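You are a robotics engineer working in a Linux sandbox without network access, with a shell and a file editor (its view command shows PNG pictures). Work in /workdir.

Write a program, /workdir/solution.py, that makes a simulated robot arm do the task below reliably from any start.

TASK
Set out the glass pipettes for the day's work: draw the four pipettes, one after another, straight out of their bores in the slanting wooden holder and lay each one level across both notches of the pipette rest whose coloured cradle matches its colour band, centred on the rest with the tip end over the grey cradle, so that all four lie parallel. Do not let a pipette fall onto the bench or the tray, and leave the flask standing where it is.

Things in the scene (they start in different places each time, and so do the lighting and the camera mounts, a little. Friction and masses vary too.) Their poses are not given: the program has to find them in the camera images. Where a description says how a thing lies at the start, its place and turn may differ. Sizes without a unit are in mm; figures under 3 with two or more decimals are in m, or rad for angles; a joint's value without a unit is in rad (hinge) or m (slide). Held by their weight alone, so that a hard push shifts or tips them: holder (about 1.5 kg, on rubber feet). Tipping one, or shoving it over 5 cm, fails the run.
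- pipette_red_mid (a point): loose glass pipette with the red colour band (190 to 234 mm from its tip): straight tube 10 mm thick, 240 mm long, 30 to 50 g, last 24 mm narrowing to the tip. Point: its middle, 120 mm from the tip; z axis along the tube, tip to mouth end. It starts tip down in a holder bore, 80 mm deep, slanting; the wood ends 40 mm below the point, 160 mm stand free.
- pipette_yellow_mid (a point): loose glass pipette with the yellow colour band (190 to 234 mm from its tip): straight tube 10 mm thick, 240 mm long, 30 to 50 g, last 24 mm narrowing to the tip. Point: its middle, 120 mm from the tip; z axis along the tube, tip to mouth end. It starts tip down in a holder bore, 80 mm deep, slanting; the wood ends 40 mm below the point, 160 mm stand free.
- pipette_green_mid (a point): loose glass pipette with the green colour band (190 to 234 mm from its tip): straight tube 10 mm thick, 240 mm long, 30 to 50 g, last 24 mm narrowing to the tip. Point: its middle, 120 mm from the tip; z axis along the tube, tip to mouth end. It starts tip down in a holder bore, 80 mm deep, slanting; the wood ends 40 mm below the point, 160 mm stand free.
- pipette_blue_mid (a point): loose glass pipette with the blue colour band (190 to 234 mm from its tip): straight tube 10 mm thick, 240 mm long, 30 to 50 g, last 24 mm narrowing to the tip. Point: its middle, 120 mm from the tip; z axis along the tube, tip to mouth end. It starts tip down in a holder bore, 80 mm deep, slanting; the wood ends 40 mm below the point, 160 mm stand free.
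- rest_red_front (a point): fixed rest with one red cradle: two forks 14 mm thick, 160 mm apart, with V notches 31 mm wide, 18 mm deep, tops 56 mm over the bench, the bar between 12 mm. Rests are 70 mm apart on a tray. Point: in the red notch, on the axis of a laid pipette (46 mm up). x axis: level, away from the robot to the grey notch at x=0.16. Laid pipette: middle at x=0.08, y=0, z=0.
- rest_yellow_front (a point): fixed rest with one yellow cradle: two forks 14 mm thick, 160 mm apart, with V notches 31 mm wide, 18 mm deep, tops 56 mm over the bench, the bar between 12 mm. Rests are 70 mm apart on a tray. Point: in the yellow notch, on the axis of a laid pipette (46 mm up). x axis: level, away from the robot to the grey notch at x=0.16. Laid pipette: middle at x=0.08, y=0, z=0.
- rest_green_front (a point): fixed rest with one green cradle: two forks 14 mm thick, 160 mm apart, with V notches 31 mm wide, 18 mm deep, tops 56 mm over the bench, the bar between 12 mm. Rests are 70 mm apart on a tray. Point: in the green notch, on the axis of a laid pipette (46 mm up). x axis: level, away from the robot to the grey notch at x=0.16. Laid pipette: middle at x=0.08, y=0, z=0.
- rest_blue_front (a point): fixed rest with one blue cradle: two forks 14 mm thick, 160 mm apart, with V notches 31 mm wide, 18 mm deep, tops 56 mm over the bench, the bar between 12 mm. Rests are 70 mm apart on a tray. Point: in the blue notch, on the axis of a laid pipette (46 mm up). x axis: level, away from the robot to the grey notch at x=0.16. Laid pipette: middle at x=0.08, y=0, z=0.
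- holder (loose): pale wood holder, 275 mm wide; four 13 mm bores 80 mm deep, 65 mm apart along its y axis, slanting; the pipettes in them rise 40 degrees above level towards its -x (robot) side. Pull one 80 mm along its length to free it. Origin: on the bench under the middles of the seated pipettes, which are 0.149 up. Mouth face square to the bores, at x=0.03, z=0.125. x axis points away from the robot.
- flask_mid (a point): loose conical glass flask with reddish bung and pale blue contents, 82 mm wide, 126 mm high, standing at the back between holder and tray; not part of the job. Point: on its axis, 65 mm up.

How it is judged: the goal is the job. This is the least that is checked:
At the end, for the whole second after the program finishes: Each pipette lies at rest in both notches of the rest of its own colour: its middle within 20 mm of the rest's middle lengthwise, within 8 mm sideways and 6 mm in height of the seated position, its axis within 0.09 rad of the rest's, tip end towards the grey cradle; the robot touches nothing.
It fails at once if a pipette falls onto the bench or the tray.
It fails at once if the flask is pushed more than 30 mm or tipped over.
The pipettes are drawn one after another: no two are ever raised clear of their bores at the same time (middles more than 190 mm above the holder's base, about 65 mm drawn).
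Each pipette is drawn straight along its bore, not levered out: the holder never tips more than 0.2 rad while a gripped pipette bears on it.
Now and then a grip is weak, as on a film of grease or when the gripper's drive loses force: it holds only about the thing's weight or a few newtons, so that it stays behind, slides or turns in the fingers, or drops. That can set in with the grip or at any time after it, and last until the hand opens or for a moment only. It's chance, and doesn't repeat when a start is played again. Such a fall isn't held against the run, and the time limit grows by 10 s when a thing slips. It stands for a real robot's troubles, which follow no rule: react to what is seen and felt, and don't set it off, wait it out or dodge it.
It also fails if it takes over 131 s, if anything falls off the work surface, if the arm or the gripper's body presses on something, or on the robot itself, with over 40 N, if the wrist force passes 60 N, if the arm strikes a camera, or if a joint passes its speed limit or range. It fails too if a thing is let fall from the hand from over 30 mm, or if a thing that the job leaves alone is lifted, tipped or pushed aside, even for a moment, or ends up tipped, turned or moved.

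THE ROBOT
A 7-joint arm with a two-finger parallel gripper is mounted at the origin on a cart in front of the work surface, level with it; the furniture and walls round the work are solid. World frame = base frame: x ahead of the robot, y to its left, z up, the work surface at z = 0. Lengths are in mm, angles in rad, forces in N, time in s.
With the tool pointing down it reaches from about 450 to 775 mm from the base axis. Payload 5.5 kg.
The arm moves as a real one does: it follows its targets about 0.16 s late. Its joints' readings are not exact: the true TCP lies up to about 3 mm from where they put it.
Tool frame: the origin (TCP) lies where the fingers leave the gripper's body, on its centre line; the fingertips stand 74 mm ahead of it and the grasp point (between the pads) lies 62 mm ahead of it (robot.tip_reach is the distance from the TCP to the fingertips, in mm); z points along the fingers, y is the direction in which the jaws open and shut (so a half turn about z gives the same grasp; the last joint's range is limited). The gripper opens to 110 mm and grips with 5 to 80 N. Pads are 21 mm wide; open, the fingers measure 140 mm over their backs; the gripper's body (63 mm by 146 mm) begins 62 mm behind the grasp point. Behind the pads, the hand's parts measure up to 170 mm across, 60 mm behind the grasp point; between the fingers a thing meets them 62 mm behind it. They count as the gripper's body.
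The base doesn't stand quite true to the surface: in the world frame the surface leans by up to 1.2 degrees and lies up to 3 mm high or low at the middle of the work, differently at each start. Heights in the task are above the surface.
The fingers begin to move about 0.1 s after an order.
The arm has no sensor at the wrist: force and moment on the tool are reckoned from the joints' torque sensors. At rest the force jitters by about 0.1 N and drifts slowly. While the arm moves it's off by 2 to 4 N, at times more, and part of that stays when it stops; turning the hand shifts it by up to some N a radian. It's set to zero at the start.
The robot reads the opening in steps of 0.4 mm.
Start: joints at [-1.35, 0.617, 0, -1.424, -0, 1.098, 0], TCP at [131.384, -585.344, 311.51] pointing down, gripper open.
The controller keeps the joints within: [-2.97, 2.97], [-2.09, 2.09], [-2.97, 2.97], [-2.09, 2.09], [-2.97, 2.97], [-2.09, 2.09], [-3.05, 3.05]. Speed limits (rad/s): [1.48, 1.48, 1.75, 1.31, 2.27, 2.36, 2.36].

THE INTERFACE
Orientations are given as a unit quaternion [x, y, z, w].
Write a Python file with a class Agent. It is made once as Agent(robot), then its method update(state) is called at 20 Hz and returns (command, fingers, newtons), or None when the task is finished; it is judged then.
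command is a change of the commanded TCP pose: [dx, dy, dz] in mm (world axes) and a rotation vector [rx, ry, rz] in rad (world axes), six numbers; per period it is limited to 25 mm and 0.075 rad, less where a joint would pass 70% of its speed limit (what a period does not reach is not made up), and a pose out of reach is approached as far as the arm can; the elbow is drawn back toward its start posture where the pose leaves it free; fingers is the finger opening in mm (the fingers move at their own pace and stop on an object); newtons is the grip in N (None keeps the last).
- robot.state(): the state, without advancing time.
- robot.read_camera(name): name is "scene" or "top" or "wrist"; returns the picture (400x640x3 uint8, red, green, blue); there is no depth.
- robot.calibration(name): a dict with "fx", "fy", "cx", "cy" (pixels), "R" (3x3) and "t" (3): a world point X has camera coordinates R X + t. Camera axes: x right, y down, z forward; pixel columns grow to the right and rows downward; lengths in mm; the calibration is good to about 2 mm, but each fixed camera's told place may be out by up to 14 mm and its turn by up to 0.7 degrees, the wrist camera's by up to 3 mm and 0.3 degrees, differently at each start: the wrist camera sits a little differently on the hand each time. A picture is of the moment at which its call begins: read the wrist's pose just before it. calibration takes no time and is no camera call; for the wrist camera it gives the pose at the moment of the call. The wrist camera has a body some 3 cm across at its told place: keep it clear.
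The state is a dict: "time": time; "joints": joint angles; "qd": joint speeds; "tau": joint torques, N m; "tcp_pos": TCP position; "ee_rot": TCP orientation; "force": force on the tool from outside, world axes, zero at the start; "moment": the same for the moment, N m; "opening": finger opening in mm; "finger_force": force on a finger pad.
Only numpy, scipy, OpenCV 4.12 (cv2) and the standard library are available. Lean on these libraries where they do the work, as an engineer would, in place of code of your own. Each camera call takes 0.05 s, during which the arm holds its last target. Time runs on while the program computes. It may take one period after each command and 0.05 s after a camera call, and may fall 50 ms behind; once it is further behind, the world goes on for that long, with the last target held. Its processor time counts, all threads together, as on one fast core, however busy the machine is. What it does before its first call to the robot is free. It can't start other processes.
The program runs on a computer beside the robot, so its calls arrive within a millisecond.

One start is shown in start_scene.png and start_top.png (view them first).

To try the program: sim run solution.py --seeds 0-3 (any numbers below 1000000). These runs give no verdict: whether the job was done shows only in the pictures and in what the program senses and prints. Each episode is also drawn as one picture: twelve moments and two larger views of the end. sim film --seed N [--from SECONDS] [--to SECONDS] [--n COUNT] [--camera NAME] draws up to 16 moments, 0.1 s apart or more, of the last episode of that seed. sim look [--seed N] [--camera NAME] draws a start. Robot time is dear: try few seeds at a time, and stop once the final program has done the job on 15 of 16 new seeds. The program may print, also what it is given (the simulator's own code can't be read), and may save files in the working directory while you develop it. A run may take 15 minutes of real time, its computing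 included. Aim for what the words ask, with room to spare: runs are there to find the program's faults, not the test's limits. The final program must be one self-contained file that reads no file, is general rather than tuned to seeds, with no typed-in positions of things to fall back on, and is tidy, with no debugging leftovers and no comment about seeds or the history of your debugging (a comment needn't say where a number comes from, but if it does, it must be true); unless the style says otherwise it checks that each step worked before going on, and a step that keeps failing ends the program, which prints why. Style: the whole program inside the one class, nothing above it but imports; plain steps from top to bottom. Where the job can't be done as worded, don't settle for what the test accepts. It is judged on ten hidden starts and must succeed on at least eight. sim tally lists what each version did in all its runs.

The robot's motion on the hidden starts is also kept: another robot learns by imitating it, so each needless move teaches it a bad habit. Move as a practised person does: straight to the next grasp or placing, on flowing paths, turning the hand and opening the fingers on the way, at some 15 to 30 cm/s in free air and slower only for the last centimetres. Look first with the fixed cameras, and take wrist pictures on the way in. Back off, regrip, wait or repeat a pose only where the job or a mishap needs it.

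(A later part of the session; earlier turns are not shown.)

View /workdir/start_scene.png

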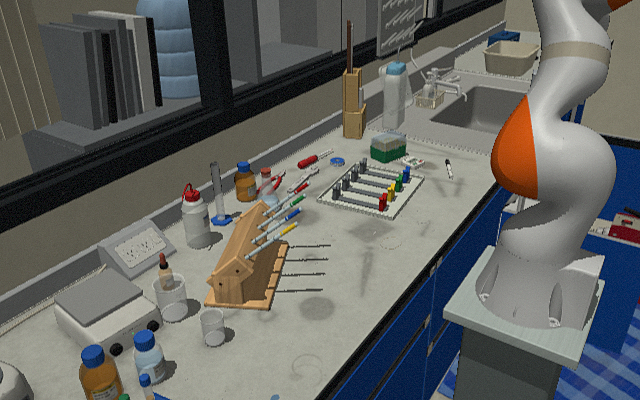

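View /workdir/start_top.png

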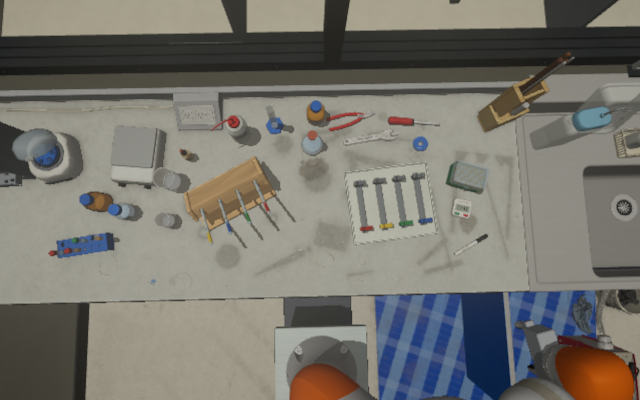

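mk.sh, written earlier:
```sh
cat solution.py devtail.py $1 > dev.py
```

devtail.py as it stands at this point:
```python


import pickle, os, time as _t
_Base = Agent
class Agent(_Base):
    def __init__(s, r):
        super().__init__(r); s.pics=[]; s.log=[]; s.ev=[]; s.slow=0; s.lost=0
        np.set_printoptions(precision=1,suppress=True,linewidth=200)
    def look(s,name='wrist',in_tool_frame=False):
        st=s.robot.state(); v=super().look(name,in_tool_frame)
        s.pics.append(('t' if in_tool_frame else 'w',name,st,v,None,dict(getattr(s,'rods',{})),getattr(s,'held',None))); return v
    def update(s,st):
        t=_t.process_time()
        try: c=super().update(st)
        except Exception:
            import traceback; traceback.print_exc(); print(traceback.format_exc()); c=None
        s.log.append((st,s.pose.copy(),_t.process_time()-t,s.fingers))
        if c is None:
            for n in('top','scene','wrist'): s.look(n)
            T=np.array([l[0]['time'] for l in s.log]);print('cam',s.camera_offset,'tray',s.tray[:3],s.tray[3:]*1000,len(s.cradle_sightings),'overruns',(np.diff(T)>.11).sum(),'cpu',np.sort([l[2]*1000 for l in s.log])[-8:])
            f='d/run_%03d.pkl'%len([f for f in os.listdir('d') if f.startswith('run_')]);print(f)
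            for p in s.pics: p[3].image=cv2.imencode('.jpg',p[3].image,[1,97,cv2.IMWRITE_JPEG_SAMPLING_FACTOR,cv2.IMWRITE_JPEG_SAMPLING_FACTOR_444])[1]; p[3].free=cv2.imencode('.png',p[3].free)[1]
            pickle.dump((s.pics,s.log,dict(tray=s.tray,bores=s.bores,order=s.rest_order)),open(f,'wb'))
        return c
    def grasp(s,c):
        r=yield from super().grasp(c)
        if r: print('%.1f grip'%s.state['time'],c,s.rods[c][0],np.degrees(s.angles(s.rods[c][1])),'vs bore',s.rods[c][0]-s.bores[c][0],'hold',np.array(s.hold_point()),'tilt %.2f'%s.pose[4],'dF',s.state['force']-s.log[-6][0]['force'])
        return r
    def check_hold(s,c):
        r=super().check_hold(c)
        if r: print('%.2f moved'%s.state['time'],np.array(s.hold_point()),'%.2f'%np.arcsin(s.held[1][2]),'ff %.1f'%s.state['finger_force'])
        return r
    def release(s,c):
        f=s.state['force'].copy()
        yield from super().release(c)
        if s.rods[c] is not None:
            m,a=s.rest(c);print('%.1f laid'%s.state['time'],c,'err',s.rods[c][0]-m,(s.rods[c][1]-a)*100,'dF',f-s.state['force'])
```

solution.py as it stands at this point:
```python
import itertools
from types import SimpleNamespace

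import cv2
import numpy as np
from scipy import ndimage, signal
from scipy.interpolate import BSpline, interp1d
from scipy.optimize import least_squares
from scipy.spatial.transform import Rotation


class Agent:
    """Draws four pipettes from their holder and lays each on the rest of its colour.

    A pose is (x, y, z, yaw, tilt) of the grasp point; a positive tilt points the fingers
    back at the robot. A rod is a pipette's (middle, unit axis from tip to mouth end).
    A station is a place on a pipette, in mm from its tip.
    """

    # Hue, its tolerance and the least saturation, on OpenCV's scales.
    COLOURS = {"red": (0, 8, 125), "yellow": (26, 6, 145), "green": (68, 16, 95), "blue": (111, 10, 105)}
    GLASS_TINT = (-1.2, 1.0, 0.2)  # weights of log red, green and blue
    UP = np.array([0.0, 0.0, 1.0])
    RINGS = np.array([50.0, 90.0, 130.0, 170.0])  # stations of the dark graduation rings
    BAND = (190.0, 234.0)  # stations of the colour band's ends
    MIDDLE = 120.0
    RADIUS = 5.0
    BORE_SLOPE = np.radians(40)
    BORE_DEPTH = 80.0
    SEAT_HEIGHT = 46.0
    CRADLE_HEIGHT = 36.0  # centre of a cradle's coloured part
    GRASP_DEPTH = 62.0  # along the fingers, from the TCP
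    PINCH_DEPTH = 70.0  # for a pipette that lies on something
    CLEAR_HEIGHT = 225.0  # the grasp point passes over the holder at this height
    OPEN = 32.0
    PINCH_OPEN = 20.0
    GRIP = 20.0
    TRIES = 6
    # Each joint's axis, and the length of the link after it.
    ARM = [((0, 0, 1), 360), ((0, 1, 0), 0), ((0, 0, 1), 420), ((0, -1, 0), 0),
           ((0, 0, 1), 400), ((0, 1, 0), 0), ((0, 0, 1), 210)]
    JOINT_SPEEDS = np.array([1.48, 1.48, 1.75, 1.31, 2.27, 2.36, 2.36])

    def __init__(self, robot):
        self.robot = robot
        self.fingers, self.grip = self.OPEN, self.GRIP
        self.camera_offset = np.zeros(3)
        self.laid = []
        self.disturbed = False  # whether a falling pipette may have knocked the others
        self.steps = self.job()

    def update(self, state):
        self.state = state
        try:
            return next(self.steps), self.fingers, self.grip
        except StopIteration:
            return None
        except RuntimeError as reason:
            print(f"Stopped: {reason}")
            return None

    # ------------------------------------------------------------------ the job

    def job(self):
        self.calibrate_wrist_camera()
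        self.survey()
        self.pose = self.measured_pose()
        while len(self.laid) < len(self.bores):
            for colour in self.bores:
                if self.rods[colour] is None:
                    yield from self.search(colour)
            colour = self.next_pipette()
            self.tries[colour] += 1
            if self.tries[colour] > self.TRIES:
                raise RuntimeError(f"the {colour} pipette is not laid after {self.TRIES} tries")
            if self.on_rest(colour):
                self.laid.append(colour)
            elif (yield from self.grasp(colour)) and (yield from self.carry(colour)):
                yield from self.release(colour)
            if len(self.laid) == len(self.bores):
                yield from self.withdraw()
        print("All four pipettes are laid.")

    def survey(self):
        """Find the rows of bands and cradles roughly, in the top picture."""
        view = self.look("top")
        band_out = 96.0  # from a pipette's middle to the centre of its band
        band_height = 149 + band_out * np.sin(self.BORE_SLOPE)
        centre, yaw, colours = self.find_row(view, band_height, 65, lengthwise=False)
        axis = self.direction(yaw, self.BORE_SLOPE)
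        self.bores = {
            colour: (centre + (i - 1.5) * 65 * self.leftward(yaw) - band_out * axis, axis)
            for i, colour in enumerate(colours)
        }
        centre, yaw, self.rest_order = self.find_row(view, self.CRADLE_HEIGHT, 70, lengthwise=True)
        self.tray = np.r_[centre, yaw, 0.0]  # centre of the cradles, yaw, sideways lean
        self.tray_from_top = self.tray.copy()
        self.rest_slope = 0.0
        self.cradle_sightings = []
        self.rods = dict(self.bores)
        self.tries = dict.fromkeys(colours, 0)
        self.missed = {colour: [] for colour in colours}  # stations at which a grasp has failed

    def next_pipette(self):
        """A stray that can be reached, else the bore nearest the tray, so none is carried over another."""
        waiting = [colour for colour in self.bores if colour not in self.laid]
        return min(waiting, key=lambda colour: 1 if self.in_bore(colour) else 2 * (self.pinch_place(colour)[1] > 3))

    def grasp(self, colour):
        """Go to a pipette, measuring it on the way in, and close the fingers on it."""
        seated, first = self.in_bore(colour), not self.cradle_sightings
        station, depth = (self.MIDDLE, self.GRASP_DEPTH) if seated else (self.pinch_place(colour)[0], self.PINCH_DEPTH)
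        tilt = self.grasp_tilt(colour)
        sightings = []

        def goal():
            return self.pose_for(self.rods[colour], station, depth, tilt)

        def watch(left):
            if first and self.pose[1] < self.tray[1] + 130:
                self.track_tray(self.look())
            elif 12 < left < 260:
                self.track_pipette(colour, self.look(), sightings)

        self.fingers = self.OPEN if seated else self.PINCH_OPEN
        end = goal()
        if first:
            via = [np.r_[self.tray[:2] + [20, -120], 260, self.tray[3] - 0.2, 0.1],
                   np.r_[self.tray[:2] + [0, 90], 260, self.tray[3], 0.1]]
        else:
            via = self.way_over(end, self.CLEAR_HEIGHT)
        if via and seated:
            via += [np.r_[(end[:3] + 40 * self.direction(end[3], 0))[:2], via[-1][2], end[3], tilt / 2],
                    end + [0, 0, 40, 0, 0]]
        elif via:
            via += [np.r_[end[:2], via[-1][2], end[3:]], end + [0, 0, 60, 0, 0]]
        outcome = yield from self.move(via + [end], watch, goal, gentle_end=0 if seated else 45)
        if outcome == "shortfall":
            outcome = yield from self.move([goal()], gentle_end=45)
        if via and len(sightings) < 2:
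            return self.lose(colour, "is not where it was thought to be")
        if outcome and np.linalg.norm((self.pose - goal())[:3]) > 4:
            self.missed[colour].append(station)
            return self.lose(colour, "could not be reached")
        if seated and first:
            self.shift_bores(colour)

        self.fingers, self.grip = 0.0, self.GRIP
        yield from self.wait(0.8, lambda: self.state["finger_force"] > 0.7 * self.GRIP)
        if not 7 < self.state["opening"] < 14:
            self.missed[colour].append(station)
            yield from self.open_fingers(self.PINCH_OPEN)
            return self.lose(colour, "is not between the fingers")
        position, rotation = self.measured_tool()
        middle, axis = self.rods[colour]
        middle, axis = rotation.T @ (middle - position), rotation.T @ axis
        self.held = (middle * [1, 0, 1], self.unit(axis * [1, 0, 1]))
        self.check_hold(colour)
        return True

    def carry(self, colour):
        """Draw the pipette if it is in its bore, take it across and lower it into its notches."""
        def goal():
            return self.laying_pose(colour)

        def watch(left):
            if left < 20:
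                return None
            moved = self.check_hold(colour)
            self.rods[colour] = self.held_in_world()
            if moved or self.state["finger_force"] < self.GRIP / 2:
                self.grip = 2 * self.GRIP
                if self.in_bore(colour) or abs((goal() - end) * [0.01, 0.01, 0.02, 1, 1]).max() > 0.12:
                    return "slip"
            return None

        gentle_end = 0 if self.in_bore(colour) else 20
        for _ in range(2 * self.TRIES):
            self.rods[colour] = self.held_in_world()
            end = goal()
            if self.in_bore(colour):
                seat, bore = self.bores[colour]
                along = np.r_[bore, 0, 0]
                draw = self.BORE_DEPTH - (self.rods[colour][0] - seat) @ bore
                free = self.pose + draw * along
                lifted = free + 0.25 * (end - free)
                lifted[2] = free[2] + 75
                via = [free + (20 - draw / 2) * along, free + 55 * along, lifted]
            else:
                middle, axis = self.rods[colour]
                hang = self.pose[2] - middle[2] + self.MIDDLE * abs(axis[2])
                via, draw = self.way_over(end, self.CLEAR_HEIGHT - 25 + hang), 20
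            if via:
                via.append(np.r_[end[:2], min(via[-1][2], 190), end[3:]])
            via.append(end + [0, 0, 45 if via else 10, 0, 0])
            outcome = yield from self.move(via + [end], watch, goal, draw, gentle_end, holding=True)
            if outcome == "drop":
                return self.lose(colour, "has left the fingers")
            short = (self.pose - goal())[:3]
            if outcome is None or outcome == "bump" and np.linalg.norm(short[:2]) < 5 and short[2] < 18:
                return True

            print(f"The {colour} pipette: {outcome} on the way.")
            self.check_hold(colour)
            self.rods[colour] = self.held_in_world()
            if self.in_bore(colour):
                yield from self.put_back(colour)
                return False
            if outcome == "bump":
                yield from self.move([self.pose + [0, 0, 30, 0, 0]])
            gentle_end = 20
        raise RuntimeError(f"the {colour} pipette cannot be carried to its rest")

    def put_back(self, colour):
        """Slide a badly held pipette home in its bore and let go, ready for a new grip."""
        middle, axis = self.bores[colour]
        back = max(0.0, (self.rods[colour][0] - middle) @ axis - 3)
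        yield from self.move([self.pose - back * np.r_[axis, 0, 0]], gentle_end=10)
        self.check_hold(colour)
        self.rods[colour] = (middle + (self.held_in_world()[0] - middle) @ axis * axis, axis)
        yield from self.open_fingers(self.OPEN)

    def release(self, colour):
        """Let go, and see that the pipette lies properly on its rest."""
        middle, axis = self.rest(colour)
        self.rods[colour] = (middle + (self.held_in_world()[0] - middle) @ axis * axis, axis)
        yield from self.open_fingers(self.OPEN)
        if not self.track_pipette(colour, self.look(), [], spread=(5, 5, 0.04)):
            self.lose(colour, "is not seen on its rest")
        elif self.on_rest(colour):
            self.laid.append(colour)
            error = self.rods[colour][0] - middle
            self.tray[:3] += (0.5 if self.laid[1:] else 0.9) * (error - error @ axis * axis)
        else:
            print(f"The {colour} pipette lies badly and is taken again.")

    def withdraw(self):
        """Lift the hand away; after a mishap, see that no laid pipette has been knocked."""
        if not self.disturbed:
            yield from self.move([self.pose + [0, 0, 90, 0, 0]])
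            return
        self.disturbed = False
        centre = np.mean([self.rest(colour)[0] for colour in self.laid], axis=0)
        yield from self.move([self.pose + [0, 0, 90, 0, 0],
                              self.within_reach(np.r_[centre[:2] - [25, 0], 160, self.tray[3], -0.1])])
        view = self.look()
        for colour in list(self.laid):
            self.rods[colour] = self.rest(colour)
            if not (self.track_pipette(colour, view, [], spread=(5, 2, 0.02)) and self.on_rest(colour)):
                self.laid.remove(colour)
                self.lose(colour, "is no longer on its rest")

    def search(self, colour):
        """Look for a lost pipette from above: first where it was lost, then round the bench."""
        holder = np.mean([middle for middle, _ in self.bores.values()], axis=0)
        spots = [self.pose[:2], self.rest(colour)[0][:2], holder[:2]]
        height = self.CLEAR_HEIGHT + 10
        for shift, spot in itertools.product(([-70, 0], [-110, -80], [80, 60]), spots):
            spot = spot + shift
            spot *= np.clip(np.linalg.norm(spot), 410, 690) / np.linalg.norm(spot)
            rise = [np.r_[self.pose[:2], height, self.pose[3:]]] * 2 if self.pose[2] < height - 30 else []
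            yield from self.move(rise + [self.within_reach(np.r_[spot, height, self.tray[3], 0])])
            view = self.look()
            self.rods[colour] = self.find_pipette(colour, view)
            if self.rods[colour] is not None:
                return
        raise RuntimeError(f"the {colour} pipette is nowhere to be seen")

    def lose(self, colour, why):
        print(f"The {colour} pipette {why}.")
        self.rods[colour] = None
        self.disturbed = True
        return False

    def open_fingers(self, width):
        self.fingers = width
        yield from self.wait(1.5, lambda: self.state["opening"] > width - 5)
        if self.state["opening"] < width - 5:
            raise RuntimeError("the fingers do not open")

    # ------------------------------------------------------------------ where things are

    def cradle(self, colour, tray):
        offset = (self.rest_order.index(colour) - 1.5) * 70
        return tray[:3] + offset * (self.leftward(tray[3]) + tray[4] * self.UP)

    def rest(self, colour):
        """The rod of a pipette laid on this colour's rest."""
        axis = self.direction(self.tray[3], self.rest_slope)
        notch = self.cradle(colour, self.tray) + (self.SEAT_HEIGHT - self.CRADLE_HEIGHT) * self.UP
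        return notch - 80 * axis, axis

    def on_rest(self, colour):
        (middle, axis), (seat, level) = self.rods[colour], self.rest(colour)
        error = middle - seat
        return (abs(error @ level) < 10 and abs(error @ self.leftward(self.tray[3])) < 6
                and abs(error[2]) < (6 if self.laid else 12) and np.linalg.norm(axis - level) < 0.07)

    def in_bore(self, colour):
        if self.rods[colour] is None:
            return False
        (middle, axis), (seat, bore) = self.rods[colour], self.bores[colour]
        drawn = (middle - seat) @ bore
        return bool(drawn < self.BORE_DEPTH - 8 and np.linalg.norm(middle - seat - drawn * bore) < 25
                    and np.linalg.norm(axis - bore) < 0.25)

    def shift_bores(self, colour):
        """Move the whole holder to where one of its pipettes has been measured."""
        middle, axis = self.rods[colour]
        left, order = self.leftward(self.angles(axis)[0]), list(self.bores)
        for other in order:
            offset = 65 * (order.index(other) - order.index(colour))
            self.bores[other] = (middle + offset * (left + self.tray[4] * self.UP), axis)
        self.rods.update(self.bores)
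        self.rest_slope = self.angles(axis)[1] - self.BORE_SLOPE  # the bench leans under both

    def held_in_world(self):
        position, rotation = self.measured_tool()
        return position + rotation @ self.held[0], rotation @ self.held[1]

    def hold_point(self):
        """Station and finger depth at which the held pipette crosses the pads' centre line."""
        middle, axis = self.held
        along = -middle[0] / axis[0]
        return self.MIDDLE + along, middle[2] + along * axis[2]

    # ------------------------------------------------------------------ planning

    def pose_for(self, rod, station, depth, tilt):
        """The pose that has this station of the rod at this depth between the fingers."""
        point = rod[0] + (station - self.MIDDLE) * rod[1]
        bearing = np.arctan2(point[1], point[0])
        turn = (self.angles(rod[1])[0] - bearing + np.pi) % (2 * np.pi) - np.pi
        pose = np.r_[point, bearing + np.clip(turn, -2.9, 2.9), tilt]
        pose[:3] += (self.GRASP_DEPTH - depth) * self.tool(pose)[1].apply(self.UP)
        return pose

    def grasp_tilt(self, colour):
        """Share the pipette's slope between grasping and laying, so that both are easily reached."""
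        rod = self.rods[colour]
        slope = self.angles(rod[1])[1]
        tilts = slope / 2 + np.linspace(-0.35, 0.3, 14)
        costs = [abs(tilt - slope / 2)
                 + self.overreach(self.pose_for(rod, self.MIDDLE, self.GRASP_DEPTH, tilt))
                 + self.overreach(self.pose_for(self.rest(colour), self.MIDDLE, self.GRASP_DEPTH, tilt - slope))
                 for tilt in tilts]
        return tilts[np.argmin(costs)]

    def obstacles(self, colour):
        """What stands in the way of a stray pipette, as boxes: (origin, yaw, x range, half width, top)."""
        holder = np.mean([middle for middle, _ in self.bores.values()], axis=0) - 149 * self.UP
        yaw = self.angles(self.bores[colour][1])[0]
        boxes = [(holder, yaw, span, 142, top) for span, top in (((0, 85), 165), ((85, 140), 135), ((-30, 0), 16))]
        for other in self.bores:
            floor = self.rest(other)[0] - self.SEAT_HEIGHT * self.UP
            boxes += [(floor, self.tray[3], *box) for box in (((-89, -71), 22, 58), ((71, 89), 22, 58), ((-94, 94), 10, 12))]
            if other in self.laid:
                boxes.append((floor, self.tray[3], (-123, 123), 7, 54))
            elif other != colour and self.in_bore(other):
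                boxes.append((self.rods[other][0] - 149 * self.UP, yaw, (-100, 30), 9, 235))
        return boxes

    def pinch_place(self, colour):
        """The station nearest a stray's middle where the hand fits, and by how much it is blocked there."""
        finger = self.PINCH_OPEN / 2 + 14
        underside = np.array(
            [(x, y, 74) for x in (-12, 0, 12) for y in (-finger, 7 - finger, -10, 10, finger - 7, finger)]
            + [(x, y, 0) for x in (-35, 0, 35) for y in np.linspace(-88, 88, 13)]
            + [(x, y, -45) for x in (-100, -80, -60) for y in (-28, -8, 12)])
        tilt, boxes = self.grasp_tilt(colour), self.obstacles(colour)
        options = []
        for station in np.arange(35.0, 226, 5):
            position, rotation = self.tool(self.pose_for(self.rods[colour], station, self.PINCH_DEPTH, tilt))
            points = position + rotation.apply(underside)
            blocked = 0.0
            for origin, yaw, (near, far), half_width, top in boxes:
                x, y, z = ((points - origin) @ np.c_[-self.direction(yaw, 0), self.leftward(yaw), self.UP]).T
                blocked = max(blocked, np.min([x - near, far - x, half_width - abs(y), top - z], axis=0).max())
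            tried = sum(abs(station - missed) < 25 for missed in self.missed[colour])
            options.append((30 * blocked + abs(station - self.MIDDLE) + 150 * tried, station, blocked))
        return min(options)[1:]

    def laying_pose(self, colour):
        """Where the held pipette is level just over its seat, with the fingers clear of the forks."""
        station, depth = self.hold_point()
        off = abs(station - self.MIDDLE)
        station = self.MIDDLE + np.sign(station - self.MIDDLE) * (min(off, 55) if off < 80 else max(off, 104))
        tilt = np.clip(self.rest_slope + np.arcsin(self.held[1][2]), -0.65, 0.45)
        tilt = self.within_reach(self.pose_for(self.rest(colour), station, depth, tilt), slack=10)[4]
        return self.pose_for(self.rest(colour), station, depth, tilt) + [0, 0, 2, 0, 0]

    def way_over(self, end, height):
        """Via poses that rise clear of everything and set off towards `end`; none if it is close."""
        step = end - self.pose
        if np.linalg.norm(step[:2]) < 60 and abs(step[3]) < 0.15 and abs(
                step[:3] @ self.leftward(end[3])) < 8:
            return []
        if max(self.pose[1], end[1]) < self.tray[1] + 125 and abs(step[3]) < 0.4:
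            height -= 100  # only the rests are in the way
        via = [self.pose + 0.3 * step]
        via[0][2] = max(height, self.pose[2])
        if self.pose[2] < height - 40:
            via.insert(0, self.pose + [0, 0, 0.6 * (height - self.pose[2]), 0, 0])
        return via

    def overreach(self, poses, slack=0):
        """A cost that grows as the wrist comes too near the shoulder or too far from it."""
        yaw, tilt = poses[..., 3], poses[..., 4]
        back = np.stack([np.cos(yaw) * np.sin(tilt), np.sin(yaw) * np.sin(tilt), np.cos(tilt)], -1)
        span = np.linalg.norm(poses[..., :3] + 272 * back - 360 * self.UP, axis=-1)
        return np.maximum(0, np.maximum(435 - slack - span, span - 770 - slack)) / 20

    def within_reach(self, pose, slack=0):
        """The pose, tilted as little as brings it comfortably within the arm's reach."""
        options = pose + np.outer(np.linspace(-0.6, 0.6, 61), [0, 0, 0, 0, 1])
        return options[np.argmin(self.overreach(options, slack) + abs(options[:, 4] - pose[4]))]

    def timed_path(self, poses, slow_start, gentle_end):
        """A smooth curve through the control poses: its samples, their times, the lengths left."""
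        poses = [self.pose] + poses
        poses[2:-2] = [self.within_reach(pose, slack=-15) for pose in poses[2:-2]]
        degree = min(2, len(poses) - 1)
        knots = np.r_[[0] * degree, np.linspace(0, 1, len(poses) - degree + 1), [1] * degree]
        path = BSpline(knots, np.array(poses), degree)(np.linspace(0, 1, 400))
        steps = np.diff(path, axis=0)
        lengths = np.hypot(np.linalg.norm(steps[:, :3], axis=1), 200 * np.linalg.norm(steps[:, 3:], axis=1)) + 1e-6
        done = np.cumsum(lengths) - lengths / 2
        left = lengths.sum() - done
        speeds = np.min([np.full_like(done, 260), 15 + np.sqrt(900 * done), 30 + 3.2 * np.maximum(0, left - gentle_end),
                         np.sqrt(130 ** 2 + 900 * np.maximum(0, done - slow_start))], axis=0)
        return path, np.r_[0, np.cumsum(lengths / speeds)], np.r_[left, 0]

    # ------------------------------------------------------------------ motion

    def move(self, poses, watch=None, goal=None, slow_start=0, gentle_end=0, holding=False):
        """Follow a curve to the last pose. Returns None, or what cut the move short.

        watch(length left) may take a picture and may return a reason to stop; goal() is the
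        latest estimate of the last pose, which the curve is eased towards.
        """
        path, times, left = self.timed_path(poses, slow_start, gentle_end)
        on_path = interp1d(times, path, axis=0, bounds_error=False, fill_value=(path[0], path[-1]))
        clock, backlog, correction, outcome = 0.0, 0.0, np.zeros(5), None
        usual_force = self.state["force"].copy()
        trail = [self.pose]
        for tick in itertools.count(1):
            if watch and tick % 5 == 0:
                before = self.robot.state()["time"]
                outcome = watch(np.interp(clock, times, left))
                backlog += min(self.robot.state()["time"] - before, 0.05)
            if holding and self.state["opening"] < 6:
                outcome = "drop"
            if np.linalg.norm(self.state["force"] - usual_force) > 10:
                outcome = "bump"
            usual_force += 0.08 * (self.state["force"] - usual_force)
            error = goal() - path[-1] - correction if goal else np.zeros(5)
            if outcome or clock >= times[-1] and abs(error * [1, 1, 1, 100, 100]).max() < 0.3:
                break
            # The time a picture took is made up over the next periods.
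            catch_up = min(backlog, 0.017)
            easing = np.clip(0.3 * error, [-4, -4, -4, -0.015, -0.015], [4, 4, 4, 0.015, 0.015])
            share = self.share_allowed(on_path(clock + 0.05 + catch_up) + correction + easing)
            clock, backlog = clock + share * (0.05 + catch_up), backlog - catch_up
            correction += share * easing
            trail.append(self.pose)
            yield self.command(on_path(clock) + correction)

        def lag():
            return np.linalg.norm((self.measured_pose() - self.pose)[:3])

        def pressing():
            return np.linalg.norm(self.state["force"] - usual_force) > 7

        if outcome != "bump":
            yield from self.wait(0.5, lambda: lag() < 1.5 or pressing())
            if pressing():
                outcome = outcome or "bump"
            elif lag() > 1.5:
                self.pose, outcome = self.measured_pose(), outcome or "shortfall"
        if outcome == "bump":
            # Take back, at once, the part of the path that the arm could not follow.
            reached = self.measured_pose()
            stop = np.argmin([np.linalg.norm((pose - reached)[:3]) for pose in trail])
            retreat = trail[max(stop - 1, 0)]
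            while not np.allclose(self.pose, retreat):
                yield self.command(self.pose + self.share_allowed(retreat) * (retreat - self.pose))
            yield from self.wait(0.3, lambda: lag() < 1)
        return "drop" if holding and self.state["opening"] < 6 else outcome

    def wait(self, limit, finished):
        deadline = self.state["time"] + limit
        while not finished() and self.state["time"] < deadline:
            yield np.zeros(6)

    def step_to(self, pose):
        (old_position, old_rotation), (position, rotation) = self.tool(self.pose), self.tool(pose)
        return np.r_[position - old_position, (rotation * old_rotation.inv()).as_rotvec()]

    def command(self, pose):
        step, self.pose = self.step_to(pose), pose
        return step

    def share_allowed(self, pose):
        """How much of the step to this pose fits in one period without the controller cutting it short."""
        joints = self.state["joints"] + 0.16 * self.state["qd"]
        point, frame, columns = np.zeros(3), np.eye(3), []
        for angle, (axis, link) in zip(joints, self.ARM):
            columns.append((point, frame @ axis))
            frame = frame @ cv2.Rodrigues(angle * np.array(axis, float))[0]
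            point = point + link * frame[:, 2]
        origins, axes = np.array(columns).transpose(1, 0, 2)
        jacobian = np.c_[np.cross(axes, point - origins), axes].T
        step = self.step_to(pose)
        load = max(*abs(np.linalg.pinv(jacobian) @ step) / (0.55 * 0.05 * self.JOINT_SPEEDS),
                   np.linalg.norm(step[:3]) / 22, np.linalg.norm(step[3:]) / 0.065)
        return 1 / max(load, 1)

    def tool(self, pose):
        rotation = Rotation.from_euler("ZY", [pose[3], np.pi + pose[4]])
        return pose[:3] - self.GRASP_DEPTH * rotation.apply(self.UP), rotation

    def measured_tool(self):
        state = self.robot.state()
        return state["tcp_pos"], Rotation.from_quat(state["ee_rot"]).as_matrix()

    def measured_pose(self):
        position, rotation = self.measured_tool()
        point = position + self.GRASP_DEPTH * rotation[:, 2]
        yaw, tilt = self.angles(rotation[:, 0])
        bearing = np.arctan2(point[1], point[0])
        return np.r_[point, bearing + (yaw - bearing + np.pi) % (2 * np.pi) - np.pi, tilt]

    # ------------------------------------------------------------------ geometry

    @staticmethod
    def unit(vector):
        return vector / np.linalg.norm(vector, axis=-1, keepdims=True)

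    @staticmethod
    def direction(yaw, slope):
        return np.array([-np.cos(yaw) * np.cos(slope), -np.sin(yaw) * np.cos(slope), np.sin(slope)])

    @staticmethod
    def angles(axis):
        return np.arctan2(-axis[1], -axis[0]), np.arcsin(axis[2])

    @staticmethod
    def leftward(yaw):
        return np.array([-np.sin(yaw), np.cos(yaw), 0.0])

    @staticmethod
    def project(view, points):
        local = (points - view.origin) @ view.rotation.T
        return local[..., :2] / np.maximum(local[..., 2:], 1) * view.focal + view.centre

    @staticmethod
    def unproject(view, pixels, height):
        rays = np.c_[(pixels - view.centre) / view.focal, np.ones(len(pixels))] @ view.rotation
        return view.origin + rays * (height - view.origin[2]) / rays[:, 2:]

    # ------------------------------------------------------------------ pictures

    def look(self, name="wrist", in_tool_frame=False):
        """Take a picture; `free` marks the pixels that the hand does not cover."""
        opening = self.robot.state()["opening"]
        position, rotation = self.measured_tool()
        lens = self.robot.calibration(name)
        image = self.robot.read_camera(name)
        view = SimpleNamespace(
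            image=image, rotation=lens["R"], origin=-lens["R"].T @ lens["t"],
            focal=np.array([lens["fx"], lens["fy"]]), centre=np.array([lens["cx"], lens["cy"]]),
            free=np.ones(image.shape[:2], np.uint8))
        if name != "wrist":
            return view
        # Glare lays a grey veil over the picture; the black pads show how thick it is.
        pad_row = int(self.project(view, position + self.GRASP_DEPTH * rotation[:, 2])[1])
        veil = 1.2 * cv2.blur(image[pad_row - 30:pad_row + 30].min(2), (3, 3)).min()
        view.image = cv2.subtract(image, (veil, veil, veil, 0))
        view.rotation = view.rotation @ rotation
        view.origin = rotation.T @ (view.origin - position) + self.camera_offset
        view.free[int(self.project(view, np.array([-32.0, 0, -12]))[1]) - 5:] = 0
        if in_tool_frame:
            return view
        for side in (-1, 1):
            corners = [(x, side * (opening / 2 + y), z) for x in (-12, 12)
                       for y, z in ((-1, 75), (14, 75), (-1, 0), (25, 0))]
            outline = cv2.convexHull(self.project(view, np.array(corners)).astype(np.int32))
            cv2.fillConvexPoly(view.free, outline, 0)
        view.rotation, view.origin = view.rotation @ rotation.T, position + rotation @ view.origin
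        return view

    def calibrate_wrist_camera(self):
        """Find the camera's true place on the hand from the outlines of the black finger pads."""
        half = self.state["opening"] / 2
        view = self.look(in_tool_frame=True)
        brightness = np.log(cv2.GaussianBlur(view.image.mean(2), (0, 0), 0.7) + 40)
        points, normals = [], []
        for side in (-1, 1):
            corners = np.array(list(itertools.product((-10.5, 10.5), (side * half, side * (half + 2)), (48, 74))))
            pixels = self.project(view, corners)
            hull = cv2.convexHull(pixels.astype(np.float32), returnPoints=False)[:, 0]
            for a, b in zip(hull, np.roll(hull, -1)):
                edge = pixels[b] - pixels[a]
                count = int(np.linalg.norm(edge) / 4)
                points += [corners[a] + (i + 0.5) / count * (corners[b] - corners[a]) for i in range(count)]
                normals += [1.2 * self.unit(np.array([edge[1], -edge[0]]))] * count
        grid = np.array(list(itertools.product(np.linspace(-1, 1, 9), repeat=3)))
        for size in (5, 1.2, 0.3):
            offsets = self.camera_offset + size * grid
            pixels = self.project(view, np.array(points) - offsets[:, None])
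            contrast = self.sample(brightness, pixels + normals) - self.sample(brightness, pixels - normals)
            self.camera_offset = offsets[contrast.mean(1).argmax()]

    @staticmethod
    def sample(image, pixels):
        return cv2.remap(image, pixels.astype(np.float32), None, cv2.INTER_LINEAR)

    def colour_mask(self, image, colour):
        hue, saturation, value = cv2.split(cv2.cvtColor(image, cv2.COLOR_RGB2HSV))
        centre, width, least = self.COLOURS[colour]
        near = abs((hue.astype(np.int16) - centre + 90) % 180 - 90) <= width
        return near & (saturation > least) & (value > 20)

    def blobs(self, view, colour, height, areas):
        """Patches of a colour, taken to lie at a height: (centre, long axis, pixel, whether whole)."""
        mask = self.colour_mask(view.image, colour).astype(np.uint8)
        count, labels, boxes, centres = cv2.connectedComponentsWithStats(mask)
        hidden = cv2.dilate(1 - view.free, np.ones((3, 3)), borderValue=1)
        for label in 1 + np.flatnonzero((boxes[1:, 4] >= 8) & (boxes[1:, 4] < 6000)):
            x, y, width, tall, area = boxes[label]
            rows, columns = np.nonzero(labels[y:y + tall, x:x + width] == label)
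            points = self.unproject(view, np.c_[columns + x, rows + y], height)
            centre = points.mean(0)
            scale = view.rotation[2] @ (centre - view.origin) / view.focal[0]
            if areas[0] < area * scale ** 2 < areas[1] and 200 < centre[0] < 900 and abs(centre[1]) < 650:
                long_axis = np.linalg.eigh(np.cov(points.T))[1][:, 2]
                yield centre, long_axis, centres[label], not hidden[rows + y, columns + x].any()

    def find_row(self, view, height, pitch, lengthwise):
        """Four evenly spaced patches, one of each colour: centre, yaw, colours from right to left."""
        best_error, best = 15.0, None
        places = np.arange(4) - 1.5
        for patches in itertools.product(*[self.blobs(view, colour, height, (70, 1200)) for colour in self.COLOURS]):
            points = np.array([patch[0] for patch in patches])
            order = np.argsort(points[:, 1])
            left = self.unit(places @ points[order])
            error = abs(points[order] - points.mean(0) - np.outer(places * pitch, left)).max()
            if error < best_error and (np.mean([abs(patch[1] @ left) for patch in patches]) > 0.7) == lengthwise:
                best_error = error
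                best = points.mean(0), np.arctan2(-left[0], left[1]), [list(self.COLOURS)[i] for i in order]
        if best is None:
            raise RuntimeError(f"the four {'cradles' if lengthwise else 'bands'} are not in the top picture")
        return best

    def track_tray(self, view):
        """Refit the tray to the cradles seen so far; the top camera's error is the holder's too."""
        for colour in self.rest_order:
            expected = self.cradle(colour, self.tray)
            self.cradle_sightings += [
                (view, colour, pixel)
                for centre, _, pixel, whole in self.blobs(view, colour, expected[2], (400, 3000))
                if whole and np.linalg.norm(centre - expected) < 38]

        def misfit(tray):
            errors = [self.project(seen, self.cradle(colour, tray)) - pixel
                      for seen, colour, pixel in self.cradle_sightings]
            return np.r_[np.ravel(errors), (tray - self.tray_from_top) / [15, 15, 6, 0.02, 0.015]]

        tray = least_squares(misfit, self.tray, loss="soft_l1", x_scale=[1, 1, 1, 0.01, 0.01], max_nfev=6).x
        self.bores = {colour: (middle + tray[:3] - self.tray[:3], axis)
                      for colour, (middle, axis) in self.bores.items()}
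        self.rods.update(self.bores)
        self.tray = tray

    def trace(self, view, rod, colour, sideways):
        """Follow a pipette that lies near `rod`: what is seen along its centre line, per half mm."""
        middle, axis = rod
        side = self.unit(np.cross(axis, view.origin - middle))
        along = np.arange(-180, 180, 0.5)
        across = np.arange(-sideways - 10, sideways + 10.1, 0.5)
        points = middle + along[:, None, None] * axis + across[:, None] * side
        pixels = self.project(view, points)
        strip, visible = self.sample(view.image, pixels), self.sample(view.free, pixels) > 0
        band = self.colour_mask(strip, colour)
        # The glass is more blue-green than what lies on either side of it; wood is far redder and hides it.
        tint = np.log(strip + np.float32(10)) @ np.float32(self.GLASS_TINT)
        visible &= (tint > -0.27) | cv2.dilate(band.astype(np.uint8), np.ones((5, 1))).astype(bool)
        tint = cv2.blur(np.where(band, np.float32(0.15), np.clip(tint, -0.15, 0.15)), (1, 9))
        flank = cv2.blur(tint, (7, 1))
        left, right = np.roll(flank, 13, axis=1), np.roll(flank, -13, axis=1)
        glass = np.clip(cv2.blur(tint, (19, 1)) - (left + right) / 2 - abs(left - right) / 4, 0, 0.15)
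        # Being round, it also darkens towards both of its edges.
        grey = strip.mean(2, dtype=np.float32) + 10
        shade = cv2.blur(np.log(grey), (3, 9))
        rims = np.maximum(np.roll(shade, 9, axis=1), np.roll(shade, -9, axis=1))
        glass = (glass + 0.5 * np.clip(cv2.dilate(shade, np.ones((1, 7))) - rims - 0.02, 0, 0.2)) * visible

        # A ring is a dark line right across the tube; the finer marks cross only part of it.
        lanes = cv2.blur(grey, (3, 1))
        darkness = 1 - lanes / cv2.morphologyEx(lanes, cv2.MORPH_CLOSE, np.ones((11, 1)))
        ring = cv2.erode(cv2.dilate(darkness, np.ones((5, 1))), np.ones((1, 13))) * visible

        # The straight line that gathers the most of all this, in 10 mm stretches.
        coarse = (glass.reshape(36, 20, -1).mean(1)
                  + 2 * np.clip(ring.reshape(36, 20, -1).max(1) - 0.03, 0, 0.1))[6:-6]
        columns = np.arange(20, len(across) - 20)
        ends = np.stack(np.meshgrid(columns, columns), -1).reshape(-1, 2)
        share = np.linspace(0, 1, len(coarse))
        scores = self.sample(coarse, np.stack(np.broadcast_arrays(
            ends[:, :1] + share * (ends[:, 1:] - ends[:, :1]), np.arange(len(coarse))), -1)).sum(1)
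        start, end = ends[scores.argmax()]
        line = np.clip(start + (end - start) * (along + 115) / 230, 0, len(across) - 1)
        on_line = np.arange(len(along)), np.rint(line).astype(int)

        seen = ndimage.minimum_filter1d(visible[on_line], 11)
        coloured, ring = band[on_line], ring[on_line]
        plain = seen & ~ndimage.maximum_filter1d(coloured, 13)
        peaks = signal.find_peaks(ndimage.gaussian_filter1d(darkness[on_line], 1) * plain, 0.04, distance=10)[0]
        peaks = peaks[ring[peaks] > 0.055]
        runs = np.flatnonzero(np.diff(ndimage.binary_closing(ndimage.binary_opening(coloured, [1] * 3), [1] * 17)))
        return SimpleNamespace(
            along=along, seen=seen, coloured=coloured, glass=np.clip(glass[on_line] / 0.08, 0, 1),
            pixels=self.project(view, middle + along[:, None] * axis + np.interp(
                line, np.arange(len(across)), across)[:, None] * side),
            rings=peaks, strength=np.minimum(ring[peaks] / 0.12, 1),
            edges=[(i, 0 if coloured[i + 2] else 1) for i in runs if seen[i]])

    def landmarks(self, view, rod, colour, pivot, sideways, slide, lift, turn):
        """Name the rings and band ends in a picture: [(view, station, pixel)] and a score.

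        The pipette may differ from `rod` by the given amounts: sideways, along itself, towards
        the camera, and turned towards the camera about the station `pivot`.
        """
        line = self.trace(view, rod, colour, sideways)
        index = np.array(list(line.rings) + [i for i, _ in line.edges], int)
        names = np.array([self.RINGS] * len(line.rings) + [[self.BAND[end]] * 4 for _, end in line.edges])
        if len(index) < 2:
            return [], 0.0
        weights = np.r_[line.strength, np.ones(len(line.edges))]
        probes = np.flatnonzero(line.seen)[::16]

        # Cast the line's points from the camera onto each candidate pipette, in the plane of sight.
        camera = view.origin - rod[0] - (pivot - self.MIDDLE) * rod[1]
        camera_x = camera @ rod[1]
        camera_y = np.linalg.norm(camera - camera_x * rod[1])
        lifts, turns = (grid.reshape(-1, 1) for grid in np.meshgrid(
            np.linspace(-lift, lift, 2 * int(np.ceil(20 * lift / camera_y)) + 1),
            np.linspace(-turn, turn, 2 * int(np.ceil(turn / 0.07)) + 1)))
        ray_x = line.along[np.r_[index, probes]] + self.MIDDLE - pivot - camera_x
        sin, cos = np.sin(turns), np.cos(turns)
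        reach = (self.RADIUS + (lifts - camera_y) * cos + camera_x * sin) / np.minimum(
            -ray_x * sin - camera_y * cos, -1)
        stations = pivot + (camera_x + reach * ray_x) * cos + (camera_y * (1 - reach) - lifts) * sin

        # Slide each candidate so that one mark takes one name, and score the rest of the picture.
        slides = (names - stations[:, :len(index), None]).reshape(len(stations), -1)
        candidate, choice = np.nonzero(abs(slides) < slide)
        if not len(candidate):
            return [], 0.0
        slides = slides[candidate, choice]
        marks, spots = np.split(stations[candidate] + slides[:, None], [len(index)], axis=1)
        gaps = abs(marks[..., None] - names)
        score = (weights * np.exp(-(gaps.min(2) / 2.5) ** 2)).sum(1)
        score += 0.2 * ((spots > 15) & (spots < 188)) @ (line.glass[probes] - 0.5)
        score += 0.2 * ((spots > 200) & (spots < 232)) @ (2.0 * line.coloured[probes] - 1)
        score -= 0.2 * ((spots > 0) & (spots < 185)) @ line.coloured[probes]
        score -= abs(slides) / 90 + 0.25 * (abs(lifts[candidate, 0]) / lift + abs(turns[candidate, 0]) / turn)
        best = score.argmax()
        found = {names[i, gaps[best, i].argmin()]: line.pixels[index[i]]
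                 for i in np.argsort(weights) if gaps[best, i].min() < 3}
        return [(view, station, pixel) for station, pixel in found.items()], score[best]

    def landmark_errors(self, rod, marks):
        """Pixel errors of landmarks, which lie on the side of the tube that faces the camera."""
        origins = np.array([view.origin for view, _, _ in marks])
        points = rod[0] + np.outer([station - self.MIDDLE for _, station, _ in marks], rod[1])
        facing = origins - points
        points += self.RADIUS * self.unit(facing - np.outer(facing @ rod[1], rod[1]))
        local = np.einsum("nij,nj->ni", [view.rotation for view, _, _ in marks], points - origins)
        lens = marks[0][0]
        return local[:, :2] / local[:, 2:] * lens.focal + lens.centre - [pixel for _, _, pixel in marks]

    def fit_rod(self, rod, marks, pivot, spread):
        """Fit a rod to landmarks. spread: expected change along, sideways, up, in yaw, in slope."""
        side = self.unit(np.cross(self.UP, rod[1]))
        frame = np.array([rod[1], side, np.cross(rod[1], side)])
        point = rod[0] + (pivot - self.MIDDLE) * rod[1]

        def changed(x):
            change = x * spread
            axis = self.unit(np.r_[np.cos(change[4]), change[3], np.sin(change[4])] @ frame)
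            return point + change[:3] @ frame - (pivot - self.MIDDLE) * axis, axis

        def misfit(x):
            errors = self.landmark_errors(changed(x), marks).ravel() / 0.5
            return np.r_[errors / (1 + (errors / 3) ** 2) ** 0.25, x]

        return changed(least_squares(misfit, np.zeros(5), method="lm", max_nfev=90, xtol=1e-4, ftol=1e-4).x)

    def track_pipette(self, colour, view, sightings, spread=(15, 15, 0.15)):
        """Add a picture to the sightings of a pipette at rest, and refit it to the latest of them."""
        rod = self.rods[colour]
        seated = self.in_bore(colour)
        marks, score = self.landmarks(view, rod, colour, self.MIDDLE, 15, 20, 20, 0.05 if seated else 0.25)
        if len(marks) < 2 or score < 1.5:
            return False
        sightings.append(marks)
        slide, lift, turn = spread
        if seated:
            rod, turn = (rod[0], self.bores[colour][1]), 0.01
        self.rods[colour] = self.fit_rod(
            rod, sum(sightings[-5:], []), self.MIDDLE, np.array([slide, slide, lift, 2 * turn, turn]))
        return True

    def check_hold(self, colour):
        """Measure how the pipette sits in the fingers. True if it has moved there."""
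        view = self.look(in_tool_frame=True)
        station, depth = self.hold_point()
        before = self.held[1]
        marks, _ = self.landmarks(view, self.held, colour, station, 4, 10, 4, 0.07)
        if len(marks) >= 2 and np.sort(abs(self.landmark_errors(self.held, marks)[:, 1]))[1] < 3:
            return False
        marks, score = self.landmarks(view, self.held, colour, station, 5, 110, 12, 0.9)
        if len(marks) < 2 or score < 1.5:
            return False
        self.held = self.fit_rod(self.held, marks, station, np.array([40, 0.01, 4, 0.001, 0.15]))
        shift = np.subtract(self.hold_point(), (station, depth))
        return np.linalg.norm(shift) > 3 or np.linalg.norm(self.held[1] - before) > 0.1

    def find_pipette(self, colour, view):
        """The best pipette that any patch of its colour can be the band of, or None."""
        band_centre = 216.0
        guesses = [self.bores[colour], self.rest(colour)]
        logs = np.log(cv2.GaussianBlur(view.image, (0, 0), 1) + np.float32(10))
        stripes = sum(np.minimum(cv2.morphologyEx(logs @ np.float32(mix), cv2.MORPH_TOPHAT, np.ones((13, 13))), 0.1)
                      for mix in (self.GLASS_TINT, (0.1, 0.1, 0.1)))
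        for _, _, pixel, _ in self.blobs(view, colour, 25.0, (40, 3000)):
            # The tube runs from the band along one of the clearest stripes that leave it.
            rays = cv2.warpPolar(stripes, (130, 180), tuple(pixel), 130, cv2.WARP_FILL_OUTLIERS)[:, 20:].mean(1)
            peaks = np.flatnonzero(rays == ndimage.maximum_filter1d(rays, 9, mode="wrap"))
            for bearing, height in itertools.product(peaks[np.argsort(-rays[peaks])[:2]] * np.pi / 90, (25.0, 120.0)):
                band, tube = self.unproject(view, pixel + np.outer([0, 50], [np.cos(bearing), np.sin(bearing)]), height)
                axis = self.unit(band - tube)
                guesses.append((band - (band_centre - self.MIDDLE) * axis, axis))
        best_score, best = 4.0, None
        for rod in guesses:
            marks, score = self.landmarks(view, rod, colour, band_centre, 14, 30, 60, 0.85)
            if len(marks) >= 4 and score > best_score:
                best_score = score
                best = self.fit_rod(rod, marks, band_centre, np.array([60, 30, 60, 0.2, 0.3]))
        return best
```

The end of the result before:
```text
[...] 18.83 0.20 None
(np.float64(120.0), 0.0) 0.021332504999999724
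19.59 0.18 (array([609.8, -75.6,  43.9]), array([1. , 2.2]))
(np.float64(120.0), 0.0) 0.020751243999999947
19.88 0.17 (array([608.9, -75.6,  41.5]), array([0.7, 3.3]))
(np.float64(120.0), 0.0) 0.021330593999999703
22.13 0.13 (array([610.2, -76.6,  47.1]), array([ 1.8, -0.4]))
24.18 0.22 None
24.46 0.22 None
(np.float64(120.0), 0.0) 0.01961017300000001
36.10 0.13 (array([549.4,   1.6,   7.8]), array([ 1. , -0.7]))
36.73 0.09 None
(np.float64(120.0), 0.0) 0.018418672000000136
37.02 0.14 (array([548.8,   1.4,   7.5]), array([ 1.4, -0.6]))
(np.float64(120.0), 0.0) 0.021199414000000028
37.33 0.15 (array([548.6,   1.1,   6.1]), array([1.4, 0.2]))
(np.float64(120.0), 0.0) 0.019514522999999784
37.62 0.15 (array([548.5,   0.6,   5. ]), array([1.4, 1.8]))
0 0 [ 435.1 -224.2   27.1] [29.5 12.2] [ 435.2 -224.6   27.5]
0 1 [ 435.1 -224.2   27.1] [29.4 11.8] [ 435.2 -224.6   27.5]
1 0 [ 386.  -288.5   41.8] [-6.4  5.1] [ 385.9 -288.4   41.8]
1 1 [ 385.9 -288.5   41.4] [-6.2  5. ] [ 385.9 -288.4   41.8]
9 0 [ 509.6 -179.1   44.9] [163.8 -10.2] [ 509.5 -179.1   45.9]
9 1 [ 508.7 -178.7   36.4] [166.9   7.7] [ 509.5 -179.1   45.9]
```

```bash
cd /workdir; python3 - <<'E'
s=open('solution.py').read()
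def rep(a,b):
    global s
    assert s.count(a)==1,(s.count(a),a)
    s=s.replace(a,b)
rep('''                best_score = score
                best = self.fit_rod(rod, marks, band_centre, np.array([60, 30, 60, 0.2, 0.3]))
''','''                middle, axis = self.fit_rod(rod, marks, band_centre, np.array([60, 30, 60, 0.2, 0.3]))
                if middle[2] - 100 * abs(axis[2]) > self.tray[2] - self.CRADLE_HEIGHT - 15:  # not under the bench
                    best_score, best = score, (middle, axis)
''')
rep("self.MIDDLE, 15, 20, 20, 0.05 if seated else 0.25)","self.MIDDLE, 15, 20, *((20, 0.05) if seated else (35, 0.3)))")
open('solution.py','w').write(s)
s=open('devtail.py').read()
s=s.replace("s.log.append((st,s.pose.copy()","s.log.append((st,getattr(s,'pose',np.zeros(5)).copy()")
open('devtail.py','w').write(s)
E
sh mk.sh "inj.py par.py"; sim run dev.py --seeds 8-11
```

```text
seed 8: ran (45.38 s, 0.43 s of it while the program computed)
  peaks (forces smoothed over 0.04 s; joint_speed as a share of its limit): {'wrist_N': 3.83, 'joint_speed': 0.57}
  printed:
    4.9 grip yellow [567.4 101.2 147.4] [ 3.1 40.8] vs bore [0. 0. 0.] hold [120.   62.1] tilt 0.35 dF [1.  1.  0.8]
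    INJECT yellow at 7.07 for 0.43
    7.25 moved [117.   72.3] -0.36 ff 0.0
    The yellow pipette: slip on the way.
    7.55 moved [151.5  70.5] -0.77 ff 0.0
    The yellow pipette has left the fingers.
    9.6 found yellow [ 486.3 -193.5   43.7] [-8.  -0.9]
    12.6 grip blue [564.2 166.5 147.9] [ 3.3 40.3] vs bore [ 0.4  0.4 -0.2] hold [120.1  62. ] tilt 0.46 dF [-0.3 -0.1  0.3]
    16.1 laid blue err [-1.  -0.6 -1.1] [0.1 0.4 1.6] dF [ 0.2  0.9 -0.2]
    19.4 grip red [560.8 231.2 148. ] [ 3.4 40.4] vs bore [ 0.5  0.2 -0.7] hold [120.  62.] tilt 0.36 dF [-0.1  1.6  0.9]
    INJECT red at 21.69 for 0.41
    22.08 moved [121.9  59. ] -0.51 ff 0.0
    The red pipette has left the fingers.
    23.6 found red [470.9 -71.3  11.8] [-6.3  3. ]
    27.3 grip red [469.9 -74.3  13.4] [-6.9  2.8] vs bore [ -90.3 -305.3 -135.3] hold [194.5  70.1] tilt 0.03 dF [-0.2  0.3  0.6]
    The red pipette lies badly and is taken again.
    30.1 laid red err [19.7 -2.9 -0.4] [0.  0.2 0.6] dF [ 0.2  0.3 -0.9]
    33.2 grip red [ 498.  -265.5   45.6] [-7.9 -0.1] vs bore [ -62.2 -496.5 -103. ] hold [119.5  70.1] tilt 0.01 dF [-0.3  0.4  2.4]
    34.4 laid red err [ 0.5 -0.1  0.4] [ 0.   0.1 -1.3] dF [ 0.1 -0.7 -1.6]
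    38.5 grip green [556.8 296.1 147.8] [ 3.4 40.6] vs bore [ 0.1  0.2 -1.5] hold [119.6  62.4] tilt 0.46 dF [0.2 0.2 0.6]
    42.2 laid green err [-0.5 -0.6 -1.6] [ 0.  -0.   0.1] dF [ 0.5  0.4 -1.4]
    All four pipettes are laid.
    cam [0.4 0.5 2.1] tray [ 412.5 -148.8   35.6] [-135.4    9.7] 30 overruns 3 cpu [ 26.7  30.2  31.8  47.   59.1  66.9 126.7 231.9]
    d/run_013.pkl
seed 9: ran (30.67 s, 0.17 s of it while the program computed)
  peaks (forces smoothed over 0.04 s; joint_speed as a share of its limit): {'wrist_N': 47.19, 'joint_speed': 0.52}
  printed:
    5.3 grip blue [494.3 161.  148.4] [ 8.2 40.7] vs bore [0. 0. 0.] hold [120.1  62. ] tilt 0.35 dF [-0.2  0.2  0.6]
    9.2 laid blue err [-0.6 -0.5 -0. ] [-0.1  0.8  1.5] dF [-0.1  0.5 -0.2]
    12.4 grip yellow [485.3 225.1 148.2] [ 8.5 41. ] vs bore [ 0.2 -0.3  0.1] hold [120.1  62. ] tilt 0.36 dF [ 0.5 -0.   0.9]
    16.1 laid yellow err [-0.5 -0.4 -0.7] [-0.1  0.6  0.1] dF [ 0.9 -0.2 -0.4]
    19.4 grip green [476.5 289.2 148.1] [ 8.2 40.5] vs bore [ 0.7 -0.6  0.4] hold [120.1  62. ] tilt 0.36 dF [ 1.6  1.  -0.7]
    INJECT green at 20.84 for 0.41
    21.15 moved [157.5  82.7] 0.39 ff 0.0
    The green pipette has left the fingers.
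    22.4 found green [364.5 153.4   4.7] [54.4  0.4]
    The green pipette is not between the fingers.
    Stopped: the green pipette is nowhere to be seen
    cam [1.  2.7 1.9] tray [ 509.2 -182.2   34.7] [166.8  -5.4] 31 overruns 2 cpu [ 29.8  31.   31.2  31.8  32.9  34.3  52.1 128. ]
    d/run_012.pkl
seed 10: ran (25.14 s, 0.14 s of it while the program computed)
  peaks (forces smoothed over 0.04 s; joint_speed as a share of its limit): {'wrist_N': 34.72, 'joint_speed': 0.55}
  printed:
    5.3 grip yellow [484.3 184.7 152.9] [-7.3 40.3] vs bore [0. 0. 0.] hold [120.   62.1] tilt 0.35 dF [-0.7 -0.4  1.3]
    INJECT yellow at 7.08 for 0.44
    7.35 moved [111.5  65.8] 0.51 ff 0.0
    The yellow pipette: slip on the way.
    The yellow pipette has left the fingers.
    8.8 found yellow [601.5  67.4   2.6] [ 4.1 -1.6]
    12.8 grip yellow [601.7  66.5   5. ] [4.9 0.9] vs bore [ 117.4 -118.1 -148. ] hold [54.5 71. ] tilt -0.01 dF [-6.4  9.7 25.1]
    The yellow pipette: bump on the way.
    The yellow pipette: bump on the way.
    The yellow pipette: bump on the way.
    The yellow pipette: bump on the way.
    The yellow pipette: bump on the way.
    The yellow pipette: bump on the way.
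    The yellow pipette: bump on the way.
    The yellow pipette: bump on the way.
    The yellow pipette: bump on the way.
    The yellow pipette: bump on the way.
    The yellow pipette: bump on the way.
    The yellow pipette: bump on the way.
    Stopped: the yellow pipette cannot be carried to its rest
    cam [-0.8 -0.3  0. ] tray [ 537.2 -100.    36.4] [-75.3  17. ] 29 overruns 2 cpu [ 23.4  23.5  23.8  24.3  26.6  27.7  49.5 185.1]
    d/run_011.pkl
seed 11: stopped at 15.29 s: the force at the wrist passed 60 N (15.29 s, 0.26 s of it while the program computed)
  peaks (forces smoothed over 0.04 s; joint_speed as a share of its limit): {'wrist_N': 63.72, 'joint_speed': 0.53}
  printed:
    5.3 grip green [387.9 200.4 142.6] [ 2.8 40.2] vs bore [0. 0. 0.] hold [120.1  62. ] tilt 0.35 dF [ 0.8 -5.8  0.6]
    5.55 moved [121.3  61.8] -0.58 ff 3.3
    The green pipette: slip on the way.
    5.80 moved [135.5  58.9] -0.53 ff 2.7
    6.85 moved [121.   64.1] -0.56 ff 20.4
    6.8 grip green [385.6 200.3 144.5] [ 2.8 40.2] vs bore [-2.3 -0.1  1.9] hold [121.   64.1] tilt 0.35 dF [-0.3 -4.5 -1.2]
    INJECT green at 9.45 for 0.46
    10.10 moved [165.1  47. ] -1.02 ff 0.0
    The green pipette has left the fingers.
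    11.8 found green [ 473.1 -209.1    9.1] [5.6 1.7]
seed 8 drawn, picture: /workdir/pics/film_26_8.png
seed 9 drawn, picture: /workdir/pics/film_26_9.png
seed 10 drawn, picture: /workdir/pics/film_26_10.png
seed 11 drawn, picture: /workdir/pics/film_26_11.png
4 run
```

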